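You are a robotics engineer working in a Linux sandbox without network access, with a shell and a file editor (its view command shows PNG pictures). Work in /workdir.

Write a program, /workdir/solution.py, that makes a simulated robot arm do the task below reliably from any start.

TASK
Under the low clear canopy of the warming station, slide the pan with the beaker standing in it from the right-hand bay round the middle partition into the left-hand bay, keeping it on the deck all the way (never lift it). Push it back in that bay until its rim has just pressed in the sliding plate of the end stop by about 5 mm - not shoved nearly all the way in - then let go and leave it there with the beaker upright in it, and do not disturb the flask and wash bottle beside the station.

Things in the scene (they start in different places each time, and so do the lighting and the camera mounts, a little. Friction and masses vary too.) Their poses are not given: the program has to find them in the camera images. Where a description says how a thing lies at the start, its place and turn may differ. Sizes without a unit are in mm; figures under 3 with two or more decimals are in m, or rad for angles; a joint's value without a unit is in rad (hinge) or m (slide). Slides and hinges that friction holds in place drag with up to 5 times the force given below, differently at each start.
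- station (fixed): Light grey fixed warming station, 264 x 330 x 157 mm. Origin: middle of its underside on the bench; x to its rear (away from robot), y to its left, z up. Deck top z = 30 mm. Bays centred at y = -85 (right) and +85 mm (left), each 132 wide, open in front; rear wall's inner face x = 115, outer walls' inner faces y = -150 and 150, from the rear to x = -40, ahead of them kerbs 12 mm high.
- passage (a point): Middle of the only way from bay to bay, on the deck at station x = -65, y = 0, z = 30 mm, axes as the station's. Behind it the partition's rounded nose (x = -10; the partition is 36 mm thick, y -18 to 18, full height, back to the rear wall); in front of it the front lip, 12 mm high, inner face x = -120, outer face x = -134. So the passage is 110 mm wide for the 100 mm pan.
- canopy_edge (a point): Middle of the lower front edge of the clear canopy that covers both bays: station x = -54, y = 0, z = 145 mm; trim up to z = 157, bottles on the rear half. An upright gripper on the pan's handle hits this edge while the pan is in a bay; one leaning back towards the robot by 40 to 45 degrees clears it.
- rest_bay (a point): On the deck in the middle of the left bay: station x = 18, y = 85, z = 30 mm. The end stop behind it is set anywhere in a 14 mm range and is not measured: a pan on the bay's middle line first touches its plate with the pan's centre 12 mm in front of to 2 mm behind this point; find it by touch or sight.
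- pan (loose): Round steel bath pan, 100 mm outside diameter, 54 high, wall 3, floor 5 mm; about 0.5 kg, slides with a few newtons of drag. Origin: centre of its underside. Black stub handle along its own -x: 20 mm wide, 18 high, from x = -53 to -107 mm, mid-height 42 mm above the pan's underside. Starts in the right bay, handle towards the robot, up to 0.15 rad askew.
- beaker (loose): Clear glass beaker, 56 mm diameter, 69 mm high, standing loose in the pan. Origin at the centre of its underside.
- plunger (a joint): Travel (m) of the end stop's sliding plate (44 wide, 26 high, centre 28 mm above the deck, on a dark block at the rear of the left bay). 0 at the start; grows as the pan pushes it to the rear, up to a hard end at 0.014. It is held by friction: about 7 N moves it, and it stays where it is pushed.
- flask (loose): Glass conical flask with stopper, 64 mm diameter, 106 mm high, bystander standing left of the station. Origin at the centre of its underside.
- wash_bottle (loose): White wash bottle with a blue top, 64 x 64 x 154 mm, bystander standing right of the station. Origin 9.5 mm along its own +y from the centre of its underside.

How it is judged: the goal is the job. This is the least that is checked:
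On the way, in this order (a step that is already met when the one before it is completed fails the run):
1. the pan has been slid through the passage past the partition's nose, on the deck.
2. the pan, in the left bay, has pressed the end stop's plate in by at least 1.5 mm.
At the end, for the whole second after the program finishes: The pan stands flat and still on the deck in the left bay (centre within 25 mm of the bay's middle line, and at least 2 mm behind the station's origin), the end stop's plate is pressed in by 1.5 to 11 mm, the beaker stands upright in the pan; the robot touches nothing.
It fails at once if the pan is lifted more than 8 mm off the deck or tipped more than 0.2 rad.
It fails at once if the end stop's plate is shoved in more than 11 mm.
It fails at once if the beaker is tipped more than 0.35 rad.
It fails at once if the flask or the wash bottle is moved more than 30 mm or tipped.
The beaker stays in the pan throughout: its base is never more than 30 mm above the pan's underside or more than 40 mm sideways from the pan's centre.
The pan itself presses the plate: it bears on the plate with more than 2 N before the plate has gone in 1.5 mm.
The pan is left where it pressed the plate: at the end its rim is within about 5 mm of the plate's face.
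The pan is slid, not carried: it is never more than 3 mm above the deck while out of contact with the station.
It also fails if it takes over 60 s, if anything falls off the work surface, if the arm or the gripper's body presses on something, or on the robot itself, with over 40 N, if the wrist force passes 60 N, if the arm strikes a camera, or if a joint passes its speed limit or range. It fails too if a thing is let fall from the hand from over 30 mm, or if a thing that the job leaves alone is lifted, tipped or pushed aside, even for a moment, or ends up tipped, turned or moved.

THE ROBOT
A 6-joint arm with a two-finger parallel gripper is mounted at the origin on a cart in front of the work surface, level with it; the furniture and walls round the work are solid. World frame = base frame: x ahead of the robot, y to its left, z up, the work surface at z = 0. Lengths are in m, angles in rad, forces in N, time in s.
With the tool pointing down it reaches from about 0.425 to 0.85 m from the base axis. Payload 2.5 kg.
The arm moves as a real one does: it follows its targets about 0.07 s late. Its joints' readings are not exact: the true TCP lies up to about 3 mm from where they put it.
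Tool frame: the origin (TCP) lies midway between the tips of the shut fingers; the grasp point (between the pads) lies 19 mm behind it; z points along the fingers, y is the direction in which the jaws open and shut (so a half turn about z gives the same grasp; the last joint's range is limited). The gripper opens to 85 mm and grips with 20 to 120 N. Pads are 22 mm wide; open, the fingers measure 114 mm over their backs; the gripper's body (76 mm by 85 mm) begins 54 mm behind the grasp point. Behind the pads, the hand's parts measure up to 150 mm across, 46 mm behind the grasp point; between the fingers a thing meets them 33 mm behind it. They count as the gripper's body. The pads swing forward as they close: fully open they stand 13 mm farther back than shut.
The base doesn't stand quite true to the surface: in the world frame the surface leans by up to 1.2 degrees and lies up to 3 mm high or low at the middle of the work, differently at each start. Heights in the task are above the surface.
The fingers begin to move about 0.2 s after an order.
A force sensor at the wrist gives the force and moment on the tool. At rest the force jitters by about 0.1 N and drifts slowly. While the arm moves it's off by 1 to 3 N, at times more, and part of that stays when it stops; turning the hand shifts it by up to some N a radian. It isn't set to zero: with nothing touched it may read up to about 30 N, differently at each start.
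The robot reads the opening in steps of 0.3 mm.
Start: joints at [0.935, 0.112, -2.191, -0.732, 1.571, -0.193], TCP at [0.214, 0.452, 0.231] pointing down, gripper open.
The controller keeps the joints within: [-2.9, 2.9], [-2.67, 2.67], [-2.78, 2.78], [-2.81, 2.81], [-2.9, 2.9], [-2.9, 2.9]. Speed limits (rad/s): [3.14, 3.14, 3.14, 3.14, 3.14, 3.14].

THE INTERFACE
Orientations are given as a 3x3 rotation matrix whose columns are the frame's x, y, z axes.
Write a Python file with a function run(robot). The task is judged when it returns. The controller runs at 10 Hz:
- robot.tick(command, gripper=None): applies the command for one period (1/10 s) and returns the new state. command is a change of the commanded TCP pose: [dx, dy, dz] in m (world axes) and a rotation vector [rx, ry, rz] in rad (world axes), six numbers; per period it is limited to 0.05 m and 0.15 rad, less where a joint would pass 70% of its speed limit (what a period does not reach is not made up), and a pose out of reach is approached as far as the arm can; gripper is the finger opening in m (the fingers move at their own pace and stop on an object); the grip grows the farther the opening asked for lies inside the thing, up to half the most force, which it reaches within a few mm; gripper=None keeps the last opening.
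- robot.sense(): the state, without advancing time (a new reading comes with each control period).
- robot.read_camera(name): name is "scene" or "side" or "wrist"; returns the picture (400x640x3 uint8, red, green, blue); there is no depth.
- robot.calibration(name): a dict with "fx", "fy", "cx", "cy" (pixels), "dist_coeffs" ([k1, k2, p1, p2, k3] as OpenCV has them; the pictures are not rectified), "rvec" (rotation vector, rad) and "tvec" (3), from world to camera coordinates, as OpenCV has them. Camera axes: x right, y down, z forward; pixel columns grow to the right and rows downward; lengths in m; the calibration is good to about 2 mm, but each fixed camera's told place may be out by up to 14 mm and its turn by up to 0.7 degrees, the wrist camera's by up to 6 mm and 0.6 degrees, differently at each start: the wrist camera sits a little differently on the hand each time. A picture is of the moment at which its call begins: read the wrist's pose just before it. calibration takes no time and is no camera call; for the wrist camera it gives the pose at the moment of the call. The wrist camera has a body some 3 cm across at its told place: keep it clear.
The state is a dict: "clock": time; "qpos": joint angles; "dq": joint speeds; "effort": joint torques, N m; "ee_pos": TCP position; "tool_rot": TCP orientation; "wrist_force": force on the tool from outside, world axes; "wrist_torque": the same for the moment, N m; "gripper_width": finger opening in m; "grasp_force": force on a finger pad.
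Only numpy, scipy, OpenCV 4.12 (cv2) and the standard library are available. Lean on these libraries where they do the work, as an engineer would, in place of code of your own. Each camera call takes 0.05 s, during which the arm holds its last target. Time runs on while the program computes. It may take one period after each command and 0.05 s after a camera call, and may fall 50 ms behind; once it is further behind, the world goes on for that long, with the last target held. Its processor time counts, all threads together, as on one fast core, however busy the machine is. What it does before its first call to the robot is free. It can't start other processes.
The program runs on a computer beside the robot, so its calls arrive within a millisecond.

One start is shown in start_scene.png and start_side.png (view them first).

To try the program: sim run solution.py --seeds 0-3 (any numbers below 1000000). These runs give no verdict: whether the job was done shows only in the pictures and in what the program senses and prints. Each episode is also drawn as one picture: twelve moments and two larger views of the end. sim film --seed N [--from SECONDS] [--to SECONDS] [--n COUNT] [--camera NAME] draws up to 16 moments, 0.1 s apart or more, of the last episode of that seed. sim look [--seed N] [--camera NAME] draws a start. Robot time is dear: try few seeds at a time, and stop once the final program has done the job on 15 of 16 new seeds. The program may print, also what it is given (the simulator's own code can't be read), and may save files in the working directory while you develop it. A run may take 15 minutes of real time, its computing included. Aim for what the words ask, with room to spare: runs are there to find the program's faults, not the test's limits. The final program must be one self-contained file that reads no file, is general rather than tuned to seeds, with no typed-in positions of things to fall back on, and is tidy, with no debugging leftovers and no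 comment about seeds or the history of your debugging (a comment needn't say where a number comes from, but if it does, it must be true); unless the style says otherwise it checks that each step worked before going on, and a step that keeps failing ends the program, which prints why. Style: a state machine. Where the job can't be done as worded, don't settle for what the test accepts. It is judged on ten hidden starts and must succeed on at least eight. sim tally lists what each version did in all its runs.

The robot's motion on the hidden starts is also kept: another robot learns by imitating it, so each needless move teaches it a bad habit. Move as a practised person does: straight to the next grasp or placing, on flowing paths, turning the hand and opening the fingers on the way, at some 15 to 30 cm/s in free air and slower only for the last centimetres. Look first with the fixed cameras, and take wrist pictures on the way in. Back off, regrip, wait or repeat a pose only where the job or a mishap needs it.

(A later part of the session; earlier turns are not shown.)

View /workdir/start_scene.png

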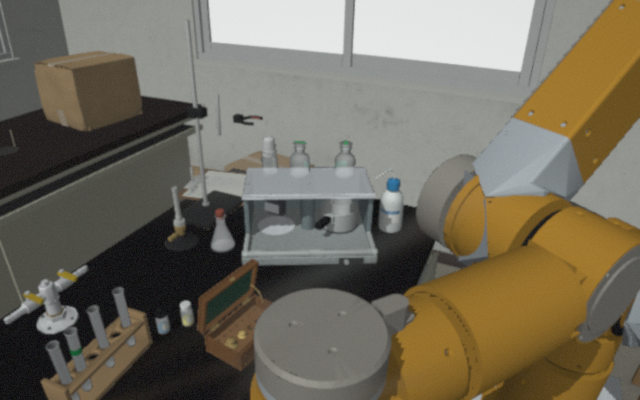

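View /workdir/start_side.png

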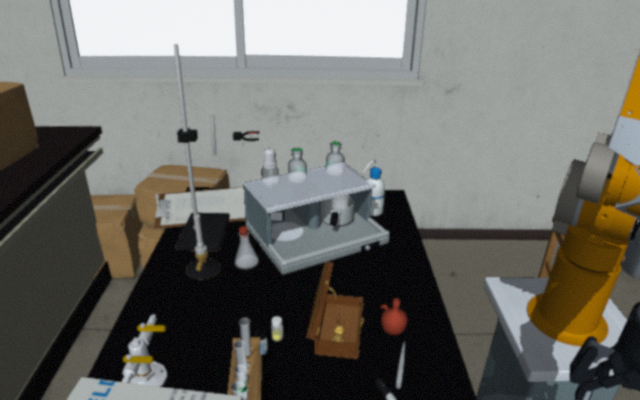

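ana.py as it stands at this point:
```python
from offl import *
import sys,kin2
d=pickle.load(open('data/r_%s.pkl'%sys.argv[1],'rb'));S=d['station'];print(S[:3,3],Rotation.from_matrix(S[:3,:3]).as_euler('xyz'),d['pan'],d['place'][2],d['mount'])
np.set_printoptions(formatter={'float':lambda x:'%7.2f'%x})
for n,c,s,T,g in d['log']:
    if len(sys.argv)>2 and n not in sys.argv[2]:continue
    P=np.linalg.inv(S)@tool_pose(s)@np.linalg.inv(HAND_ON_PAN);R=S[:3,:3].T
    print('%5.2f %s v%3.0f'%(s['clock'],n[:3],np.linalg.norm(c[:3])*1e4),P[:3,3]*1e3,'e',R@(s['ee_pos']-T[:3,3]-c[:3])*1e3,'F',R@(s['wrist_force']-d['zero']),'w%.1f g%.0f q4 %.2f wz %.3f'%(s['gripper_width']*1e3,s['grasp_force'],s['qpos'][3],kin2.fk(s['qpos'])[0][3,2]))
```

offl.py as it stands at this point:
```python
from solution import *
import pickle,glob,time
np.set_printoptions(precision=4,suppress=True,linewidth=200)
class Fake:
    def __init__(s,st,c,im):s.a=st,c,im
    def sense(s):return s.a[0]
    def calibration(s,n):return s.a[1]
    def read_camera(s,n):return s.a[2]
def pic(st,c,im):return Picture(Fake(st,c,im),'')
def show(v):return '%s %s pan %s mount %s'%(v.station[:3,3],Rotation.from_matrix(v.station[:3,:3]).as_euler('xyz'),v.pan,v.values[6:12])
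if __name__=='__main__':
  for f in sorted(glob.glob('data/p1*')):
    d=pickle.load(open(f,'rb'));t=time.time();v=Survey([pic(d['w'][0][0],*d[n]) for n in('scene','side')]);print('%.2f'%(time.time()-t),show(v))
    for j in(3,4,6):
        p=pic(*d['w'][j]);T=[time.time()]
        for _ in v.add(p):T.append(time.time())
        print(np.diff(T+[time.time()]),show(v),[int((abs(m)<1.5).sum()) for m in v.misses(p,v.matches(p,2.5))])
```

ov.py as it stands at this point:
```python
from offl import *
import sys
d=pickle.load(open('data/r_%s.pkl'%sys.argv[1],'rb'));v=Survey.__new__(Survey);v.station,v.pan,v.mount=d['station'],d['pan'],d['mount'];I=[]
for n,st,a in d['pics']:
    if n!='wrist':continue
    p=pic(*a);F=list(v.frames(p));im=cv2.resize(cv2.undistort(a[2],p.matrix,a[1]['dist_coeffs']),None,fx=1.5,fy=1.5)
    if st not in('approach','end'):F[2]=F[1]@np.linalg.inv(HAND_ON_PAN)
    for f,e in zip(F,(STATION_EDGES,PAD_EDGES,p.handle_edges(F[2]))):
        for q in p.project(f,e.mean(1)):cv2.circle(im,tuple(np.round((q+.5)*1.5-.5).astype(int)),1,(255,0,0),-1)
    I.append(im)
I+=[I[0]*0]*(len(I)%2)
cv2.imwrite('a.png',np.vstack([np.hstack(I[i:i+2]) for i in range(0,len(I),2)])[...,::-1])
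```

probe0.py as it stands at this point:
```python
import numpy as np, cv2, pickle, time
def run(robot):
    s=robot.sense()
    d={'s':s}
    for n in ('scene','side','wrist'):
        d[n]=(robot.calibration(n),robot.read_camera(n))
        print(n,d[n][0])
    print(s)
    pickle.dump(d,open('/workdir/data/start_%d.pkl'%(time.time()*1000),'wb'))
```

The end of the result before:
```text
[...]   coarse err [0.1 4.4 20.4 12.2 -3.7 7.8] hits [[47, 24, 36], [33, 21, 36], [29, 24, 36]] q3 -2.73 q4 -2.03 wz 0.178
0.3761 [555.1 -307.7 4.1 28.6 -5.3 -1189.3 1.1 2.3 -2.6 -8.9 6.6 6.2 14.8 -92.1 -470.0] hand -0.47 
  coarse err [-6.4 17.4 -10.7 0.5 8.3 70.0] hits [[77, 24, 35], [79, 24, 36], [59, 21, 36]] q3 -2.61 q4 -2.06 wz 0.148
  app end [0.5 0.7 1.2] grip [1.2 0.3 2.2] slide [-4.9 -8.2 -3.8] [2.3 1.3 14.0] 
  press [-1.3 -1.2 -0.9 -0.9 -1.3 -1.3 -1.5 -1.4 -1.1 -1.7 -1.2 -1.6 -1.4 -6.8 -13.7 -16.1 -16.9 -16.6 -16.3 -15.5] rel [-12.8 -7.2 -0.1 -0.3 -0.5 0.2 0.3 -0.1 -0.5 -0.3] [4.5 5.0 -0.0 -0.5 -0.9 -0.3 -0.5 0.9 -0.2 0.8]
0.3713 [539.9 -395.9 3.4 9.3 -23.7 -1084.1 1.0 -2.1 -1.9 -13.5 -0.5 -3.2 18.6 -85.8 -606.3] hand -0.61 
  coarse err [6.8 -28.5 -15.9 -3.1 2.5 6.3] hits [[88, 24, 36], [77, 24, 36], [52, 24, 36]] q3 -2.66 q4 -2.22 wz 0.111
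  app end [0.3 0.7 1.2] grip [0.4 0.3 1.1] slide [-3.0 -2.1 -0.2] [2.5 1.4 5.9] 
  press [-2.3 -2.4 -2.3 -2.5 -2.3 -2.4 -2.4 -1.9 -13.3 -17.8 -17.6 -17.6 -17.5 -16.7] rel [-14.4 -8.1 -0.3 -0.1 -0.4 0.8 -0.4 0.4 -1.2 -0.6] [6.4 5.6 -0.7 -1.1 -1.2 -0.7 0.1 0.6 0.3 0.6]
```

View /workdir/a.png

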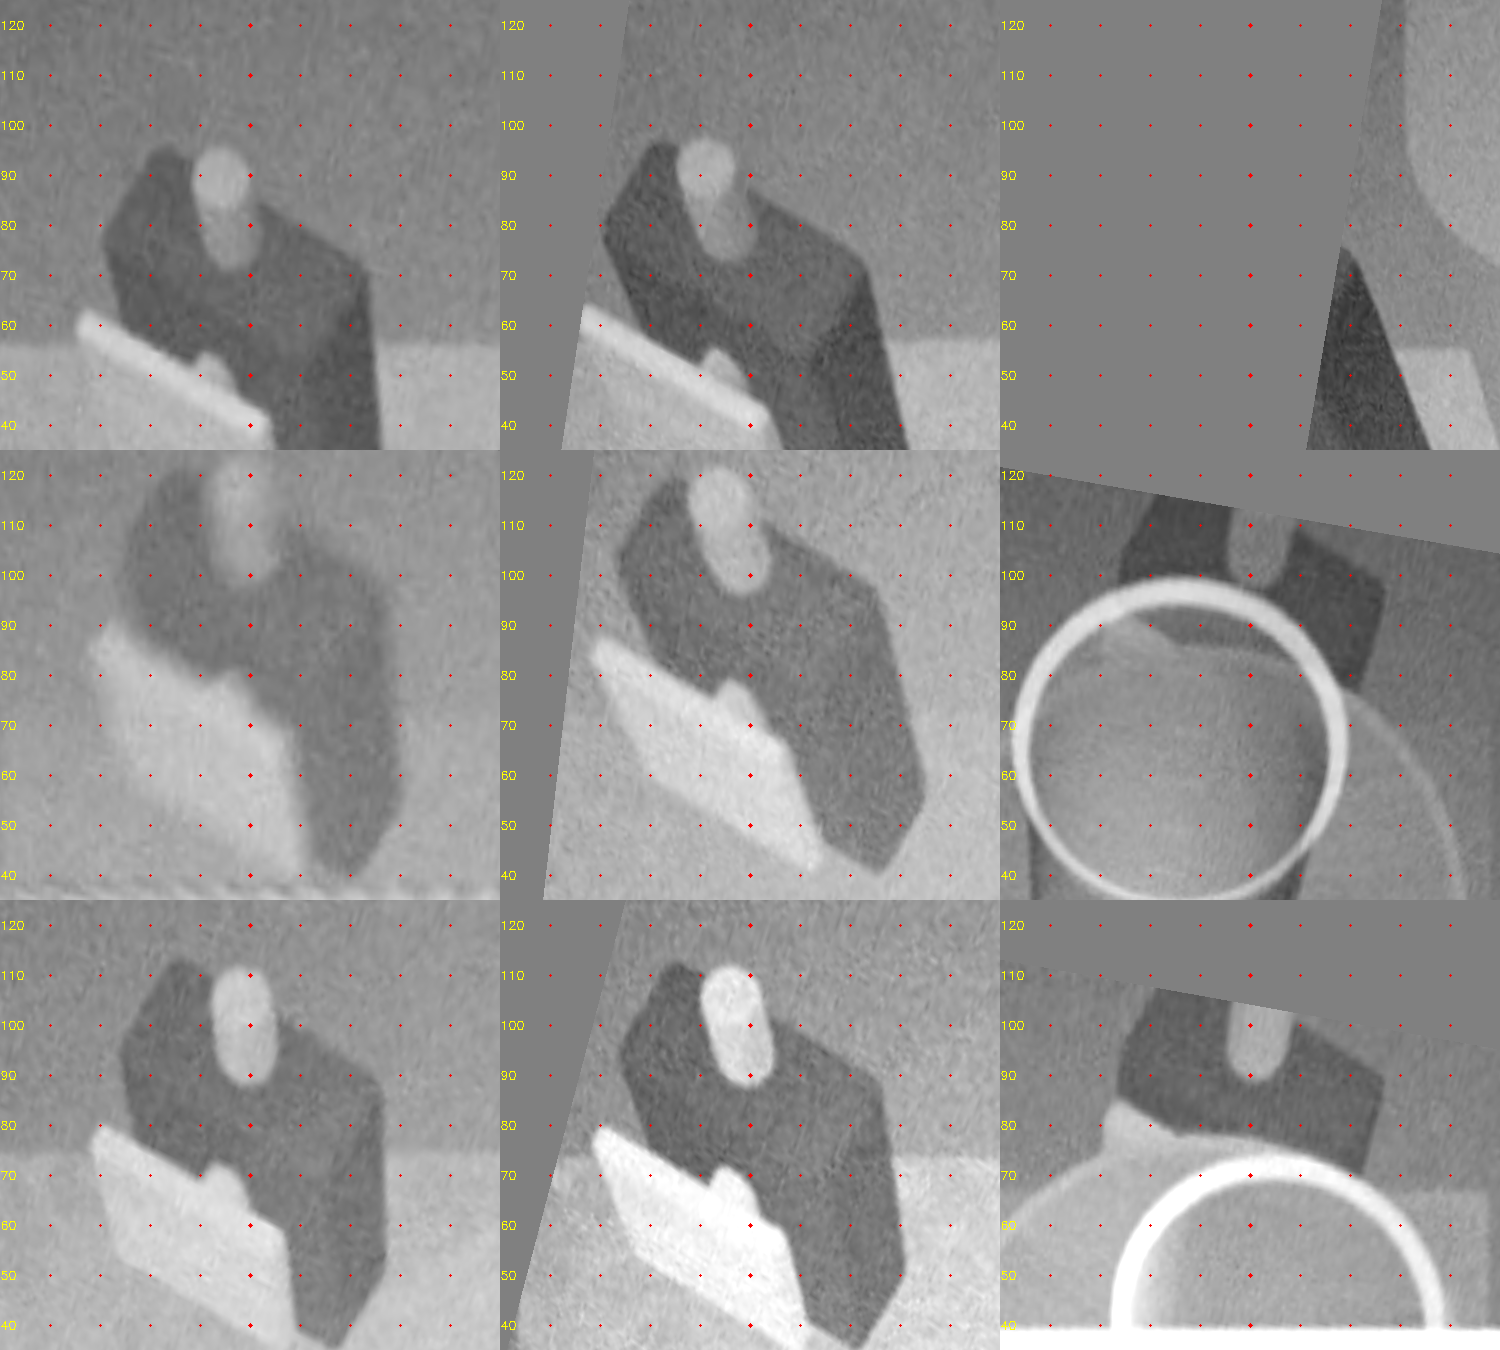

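```bash
cd /workdir; sed -i "s/v.station,v.pan,v.mount=d\['station'\],d\['pan'\],d\['mount'\]/v.values=d['values']/; s/F=list(v.frames(p))/F=[s[2](v.values) for s in v.sightings(p)]/" ov.py; python3 ov.py 0.3907; python3 ana.py 0.3761 slide; sim film --seed 19 --from 5.6 --to 6.6 --n 4 --camera side
```

View /workdir/a.png

View /workdir/pics/film_16_19.png

```text
[ 0.5551 -0.3077  0.0041] [ 0.0286 -0.0053 -1.1893] [ 0.0148 -0.0921 -0.47  ] -0.47000705932355225 [ 0.0011  0.0023 -0.0026 -0.0089  0.0066  0.0062]
 5.19 sli v 12 [  14.60  -92.91   29.59] e [   1.02   -0.73   -0.40] F [   0.27    0.55    1.13] w19.0 g61 q4 -2.02 wz 0.165
 5.29 sli v 35 [  13.31  -93.63   29.58] e [   3.31   -1.39   -0.37] F [   2.03   -0.01    1.96] w19.0 g61 q4 -2.03 wz 0.165
 5.39 sli v 59 [   8.84  -93.90   29.51] e [   4.71   -1.87   -0.51] F [   1.82   -0.49    4.41] w19.0 g61 q4 -2.03 wz 0.165
 5.49 sli v 83 [   1.82  -93.13   29.46] e [   5.88   -2.02   -0.61] F [   1.88   -0.63    4.33] w19.0 g61 q4 -2.04 wz 0.167
 5.59 sli v104 [  -7.43  -91.38   29.40] e [   6.76   -2.38   -0.67] F [   2.33   -0.32    4.53] w19.0 g61 q4 -2.05 wz 0.169
 5.69 sli v107 [ -17.95  -88.37   29.32] e [   6.31   -2.90   -0.77] F [   2.15   -0.33    4.45] w19.0 g61 q4 -2.05 wz 0.171
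 5.79 sli v106 [ -27.94  -84.09   29.27] e [   5.70   -3.65   -0.86] F [   1.80   -1.48    3.61] w19.0 g61 q4 -2.06 wz 0.173
 5.89 sli v105 [ -37.04  -78.17   29.25] e [   4.93   -4.37   -0.82] F [   0.32   -1.96    2.29] w19.0 g61 q4 -2.06 wz 0.175
 5.99 sli v102 [ -44.99  -70.87   29.18] e [   3.97   -5.06   -0.82] F [   0.44   -1.26    2.50] w19.0 g61 q4 -2.05 wz 0.176
 6.09 sli v100 [ -51.55  -62.83   29.09] e [   2.97   -6.01   -0.89] F [  -0.21   -1.69    2.78] w19.0 g61 q4 -2.04 wz 0.178
 6.19 sli v 98 [ -56.58  -53.64   29.03] e [   2.13   -6.53   -0.94] F [   0.05   -1.24    2.35] w19.0 g61 q4 -2.03 wz 0.178
 6.29 sli v 96 [ -60.18  -43.51   28.97] e [   1.50   -6.60   -0.96] F [  -0.43   -1.83    1.98] w19.0 g61 q4 -2.01 wz 0.179
 6.39 sli v 95 [ -62.71  -33.23   28.89] e [   0.97   -6.68   -0.99] F [  -0.16   -2.02    2.13] w19.0 g61 q4 -2.00 wz 0.178
 6.49 sli v 94 [ -64.30  -22.72   28.84] e [   0.53   -6.75   -1.03] F [   0.10   -1.06    2.70] w19.0 g61 q4 -1.98 wz 0.178
 6.59 sli v 93 [ -65.17  -12.18   28.80] e [   0.14   -6.83   -1.06] F [   0.59   -0.74    0.41] w19.0 g61 q4 -1.97 wz 0.177
 6.69 sli v 93 [ -65.72   -1.16   28.58] e [  -0.44   -6.54   -1.03] F [  -0.76   -0.40   -0.59] w19.0 g61 q4 -1.95 wz 0.176
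 6.79 sli v 93 [ -65.45    9.62   28.65] e [  -0.73   -6.44   -0.82] F [  -0.95    0.29   -2.49] w19.0 g61 q4 -1.94 wz 0.175
 6.89 sli v 93 [ -64.61   20.08   28.52] e [  -1.03   -6.57   -0.81] F [  -0.55   -0.07   -3.81] w19.0 g61 q4 -1.93 wz 0.173
 6.99 sli v 93 [ -63.11   30.58   28.50] e [  -1.33   -6.61   -0.73] F [  -0.61   -0.64   -2.16] w19.0 g61 q4 -1.91 wz 0.171
 7.09 sli v 94 [ -60.95   40.98   28.48] e [  -1.75   -6.58   -0.65] F [  -0.51   -0.95   -1.72] w19.0 g61 q4 -1.90 wz 0.169
 7.19 sli v 95 [ -57.85   51.33   28.89] e [  -2.22   -6.39   -0.14] F [  -2.69   -5.05    5.42] w19.0 g61 q4 -1.89 wz 0.167
 7.29 sli v 96 [ -53.80   62.68   30.67] e [  -2.92   -4.94    1.37] F [  -4.89   -8.19   14.04] w19.0 g60 q4 -1.88 wz 0.166
 7.39 sli v 98 [ -48.59   72.43   31.54] e [  -3.76   -4.10    1.74] F [  -2.93   -4.06   11.21] w19.0 g61 q4 -1.86 wz 0.165
 7.49 sli v 98 [ -43.65   79.85   28.37] e [  -6.05   -4.08   -1.45] F [  -0.89    0.89   -3.79] w19.0 g61 q4 -1.84 wz 0.163
 7.59 sli v 88 [ -36.57   86.22   28.12] e [  -6.65   -2.93   -1.50] F [  -0.66    1.30   -2.91] w19.0 g61 q4 -1.83 wz 0.160
 7.69 sli v 76 [ -28.60   90.13   28.06] e [  -5.86   -2.11   -1.42] F [  -0.22    0.75   -2.49] w19.0 g61 q4 -1.82 wz 0.158
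 7.79 sli v 63 [ -21.26   92.25   28.07] e [  -4.69   -1.62   -1.27] F [  -0.59    0.90   -2.18] w19.0 g61 q4 -1.81 wz 0.156
 7.89 sli v 49 [ -15.19   93.26   28.09] e [  -3.56   -1.33   -1.11] F [  -0.62    0.87   -2.25] w19.0 g61 q4 -1.81 wz 0.155
 7.99 sli v 36 [ -10.59   93.71   28.12] e [  -2.52   -1.13   -0.95] F [  -0.47    0.49   -2.54] w19.0 g61 q4 -1.81 wz 0.154
 8.09 sli v 22 [  -7.47   93.89   28.14] e [  -1.56   -1.01   -0.80] F [  -0.93    0.43   -2.03] w19.0 g61 q4 -1.81 wz 0.153
picture: /workdir/pics/part_0_19.png
```

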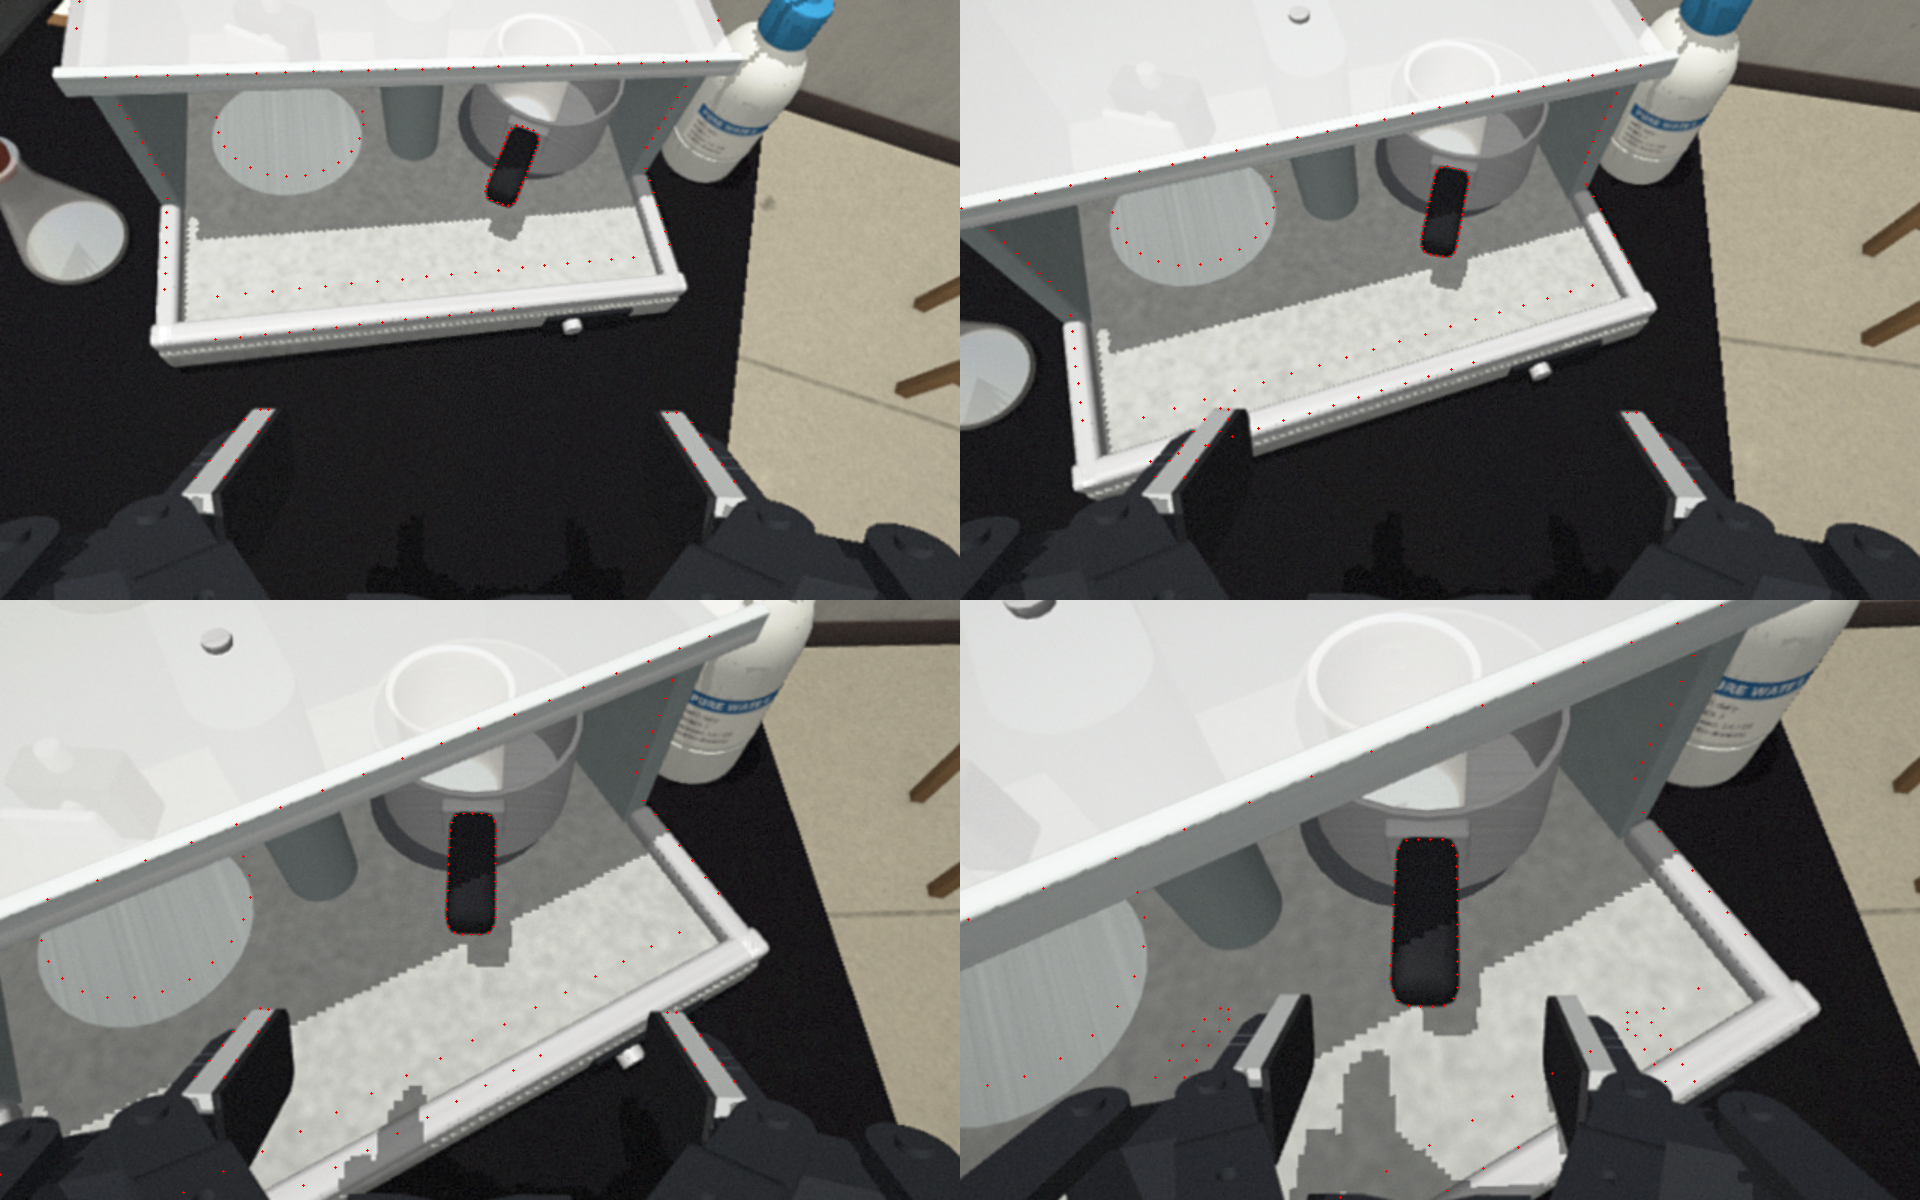

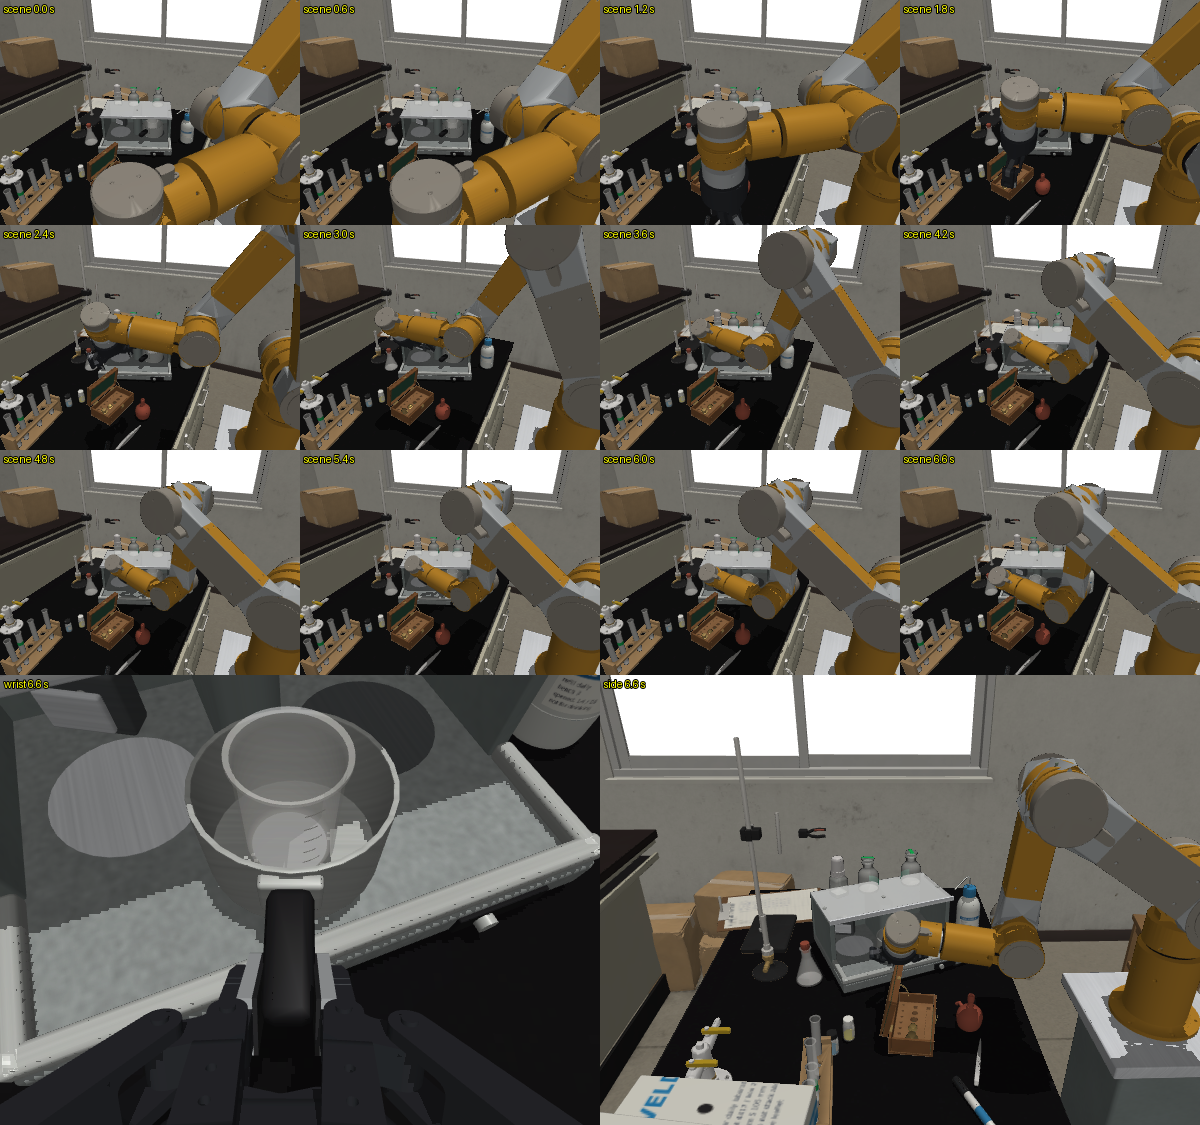

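```bash
cd /workdir; sed -i "s/^        print(n,d\[n\]\[0\])//; s/^    print(s)//; s/start_%d.pkl'%(time.time()\*1000)/s_%.4f.pkl'%d['scene'][0]['tvec'][0]/" probe0.py; echo "    print('%.4f'%d['scene'][0]['tvec'][0])" >> probe0.py; sim run probe0.py --seeds 4-23 | grep -E '^    0' | tr -d '\n'; cat > bx.py <<'E'
from offl import *
rows=[]
for f in sorted(glob.glob('data/p1*')):
    d=pickle.load(open(f,'rb'));I=[]
    for j in(0,1):
        im=d['w'][j][2].copy();I.append(cv2.resize(im,None,fx=1.5,fy=1.5))
    rows.append(np.hstack(I))
cv2.imwrite('a.png',np.vstack(rows)[...,::-1]);print()
for f in sorted(glob.glob('data/s_*')):
    d=pickle.load(open(f,'rb'));P=[pic(d['s'],*d[n]) for n in('scene','side')];v=Survey(P);a,b=find_station(P);print(f,v.values[[0,1,5,12,13,14]],(a-b)[:2,3])
E
python3 bx.py
```

View /workdir/a.png

```text
    0.3732    0.3938    0.4011    0.3581    0.3689    0.3567    0.3580    0.3517    0.3645    0.3525    0.3859    0.3454    0.3564    0.3907    0.3761    0.3613    0.3713    0.3625    0.3524    0.3489
data/s_0.3454.pkl [ 0.5321 -0.3386 -1.2     0.0144 -0.0704 -0.4   ] [-0.0177  0.0124]
data/s_0.3489.pkl [ 0.5784 -0.3482 -1.15    0.023  -0.0884 -0.6   ] [-0.0134  0.0006]
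data/s_0.3517.pkl [ 0.5613 -0.3144 -1.2     0.0235 -0.0812 -0.5   ] [-0.0289  0.0081]
data/s_0.3524.pkl [ 0.5317 -0.3331 -1.05    0.0081 -0.0782 -0.6   ] [-0.0201  0.023 ]
data/s_0.3525.pkl [ 0.5417 -0.3252 -1.15    0.0238 -0.0712 -0.4   ] [-0.0025  0.0055]
data/s_0.3564.pkl [ 0.546  -0.3237 -1.1    -0.0007 -0.0816 -0.5   ] [-0.0219  0.0562]
data/s_0.3567.pkl [ 0.5549 -0.3462 -1.      0.0073 -0.0838 -0.7   ] [-0.0256 -0.0378]
data/s_0.3580.pkl [ 0.5826 -0.343  -1.15    0.0123 -0.0774 -0.6   ] [-0.0011 -0.0268]
data/s_0.3581.pkl [ 0.5858 -0.2693 -1.15    0.018  -0.085  -0.6   ] [-0.0262  0.0146]
data/s_0.3613.pkl [ 0.5897 -0.2551 -1.2     0.0197 -0.0757 -0.5   ] [-0.0267  0.0025]
data/s_0.3625.pkl [ 0.5652 -0.3114 -1.15    0.0182 -0.0783 -0.5   ] [ 0.0202 -0.0304]
data/s_0.3645.pkl [ 0.5566 -0.2922 -1.15    0.0211 -0.073  -0.5   ] [-0.003  -0.0079]
data/s_0.3689.pkl [ 0.5926 -0.3327 -1.      0.0055 -0.0873 -0.6   ] [0.0267 0.0029]
data/s_0.3713.pkl [ 0.5467 -0.4244 -1.1     0.0155 -0.0833 -0.6   ] [-0.0105 -0.0323]
data/s_0.3732.pkl [ 0.5799 -0.3443 -1.15    0.0246 -0.0859 -0.6   ] [ 0.0043 -0.0244]
data/s_0.3761.pkl [ 0.5487 -0.2903 -1.2     0.0152 -0.0838 -0.4   ] [-0.0056 -0.0022]
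data/s_0.3859.pkl [ 0.5699 -0.2974 -1.      0.0161 -0.0873 -0.7   ] [-0.013   0.0202]
data/s_0.3907.pkl [ 0.5546 -0.4069 -1.1     0.019  -0.0958 -0.5   ] [0.0213 0.0243]
data/s_0.3938.pkl [ 0.5797 -0.2852 -1.15    0.0056 -0.0765 -0.6   ] [ 0.0104 -0.0085]
data/s_0.4011.pkl [ 0.5607 -0.3196 -1.1     0.0134 -0.0996 -0.5   ] [ 0.0189 -0.0106]
```

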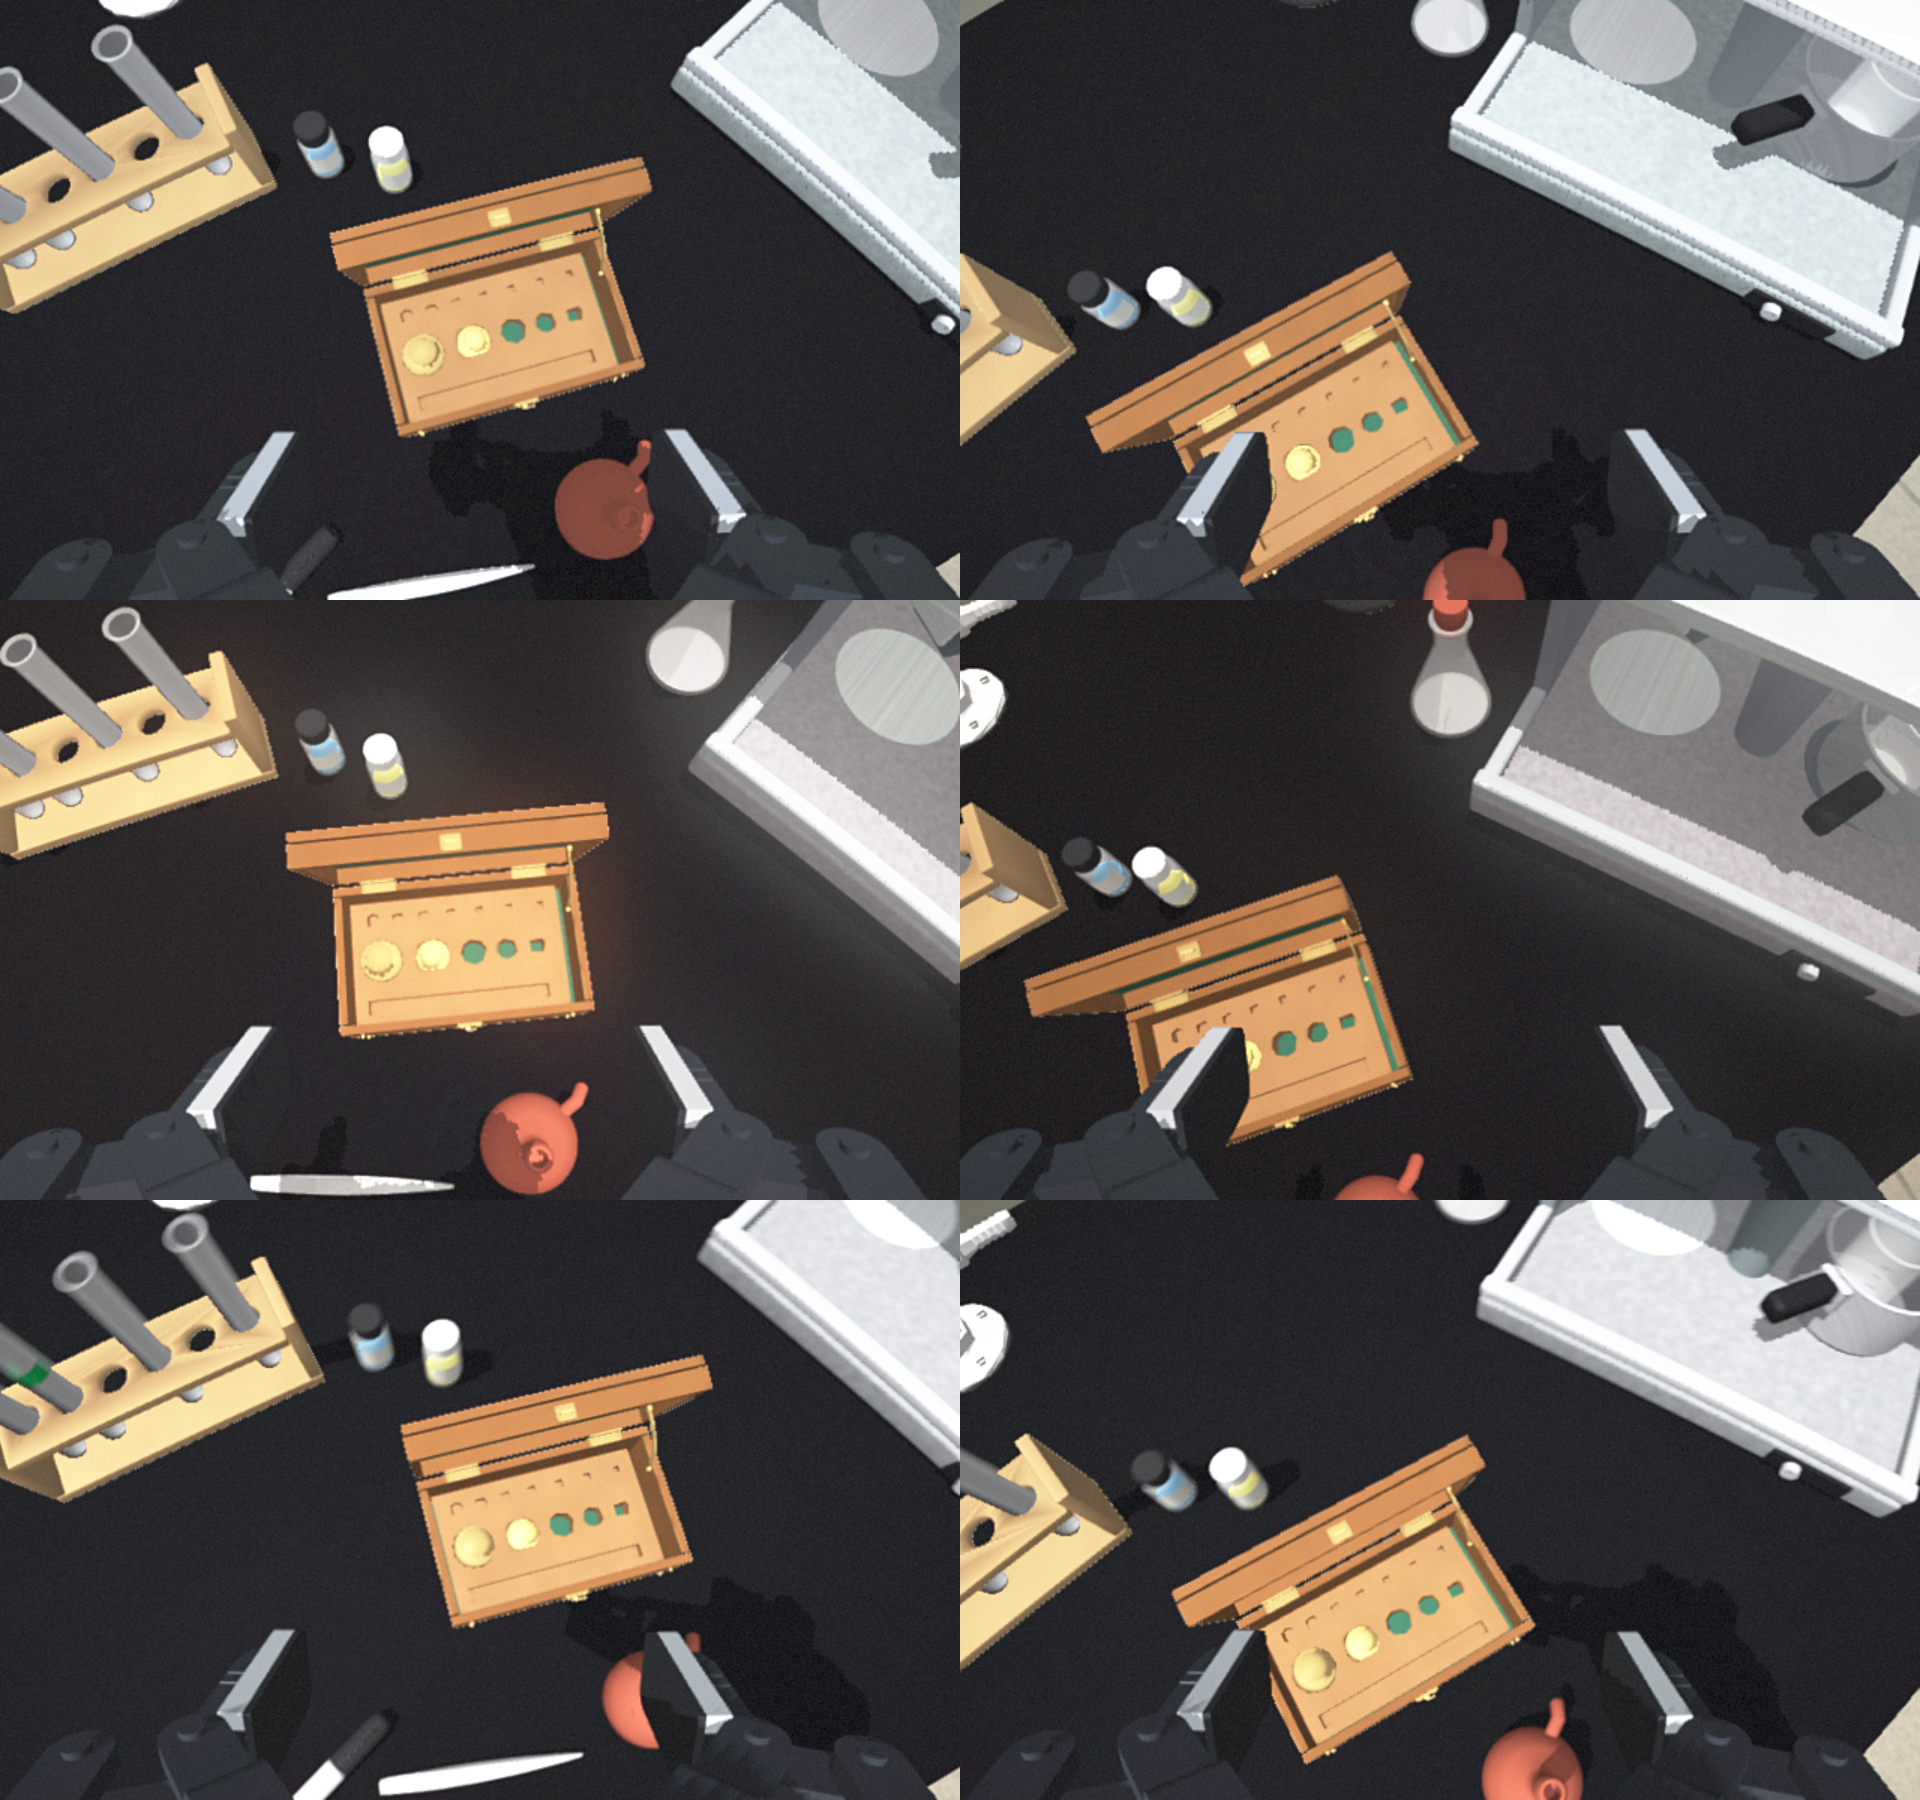

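```bash
cd /workdir; cat > bx2.py <<'E'
from offl import *
mounts=[[.0041,.0014,-.0005,-.0095,-.0113,-.0014],[-.0018,.0006,-.0003,-.009,-.0085,.0013],[.0012,.0019,.0018,-.0098,.0041,.0057]]
pts=[[((642,157),(1393,252)),((652,190),(1411,283)),((330,234),(1086,417)),((338,270),(1102,452)),((645,367),(1478,442))],
[((604,802),(1339,876)),((609,837),(1354,905)),((286,833),(1025,980)),((287,868),(1032,1016)),((594,1009),(1413,1077))],
[((703,1355),(1469,1435)),((713,1388),(1485,1464)),((401,1425),(1172,1591)),((409,1461),(1187,1626)),((693,1559),(1535,1625))]]
for f,m,P in zip(sorted(glob.glob('data/p1*')),mounts,pts):
    d=pickle.load(open(f,'rb'));P=np.array(P,float)%[960,600]/1.5;M=[]
    for j in(0,1):p=pic(*d['w'][j]);M.append(p.matrix@(pose(m[:3],m[3:])@p.view)[:3])
    X=cv2.triangulatePoints(*M,P[:,0].T,P[:,1].T);print((X[:3]/X[3]).T)
E
python3 bx2.py
```

```text
[[ 0.5685 -0.0427  0.1349]
 [ 0.552  -0.04    0.133 ]
 [ 0.5948  0.106   0.1263]
 [ 0.5782  0.1091  0.1234]
 [ 0.4812 -0.0291  0.0407]]
[[ 0.571  -0.0409  0.1287]
 [ 0.5571 -0.041   0.1205]
 [ 0.6021  0.1115  0.1069]
 [ 0.5851  0.1149  0.1039]
 [ 0.4814 -0.0293  0.0321]]
[[ 0.5708 -0.0462  0.1246]
 [ 0.5538 -0.0423  0.1245]
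 [ 0.5919  0.1046  0.1324]
 [ 0.5749  0.1076  0.1311]
 [ 0.4825 -0.0287  0.037 ]]
```

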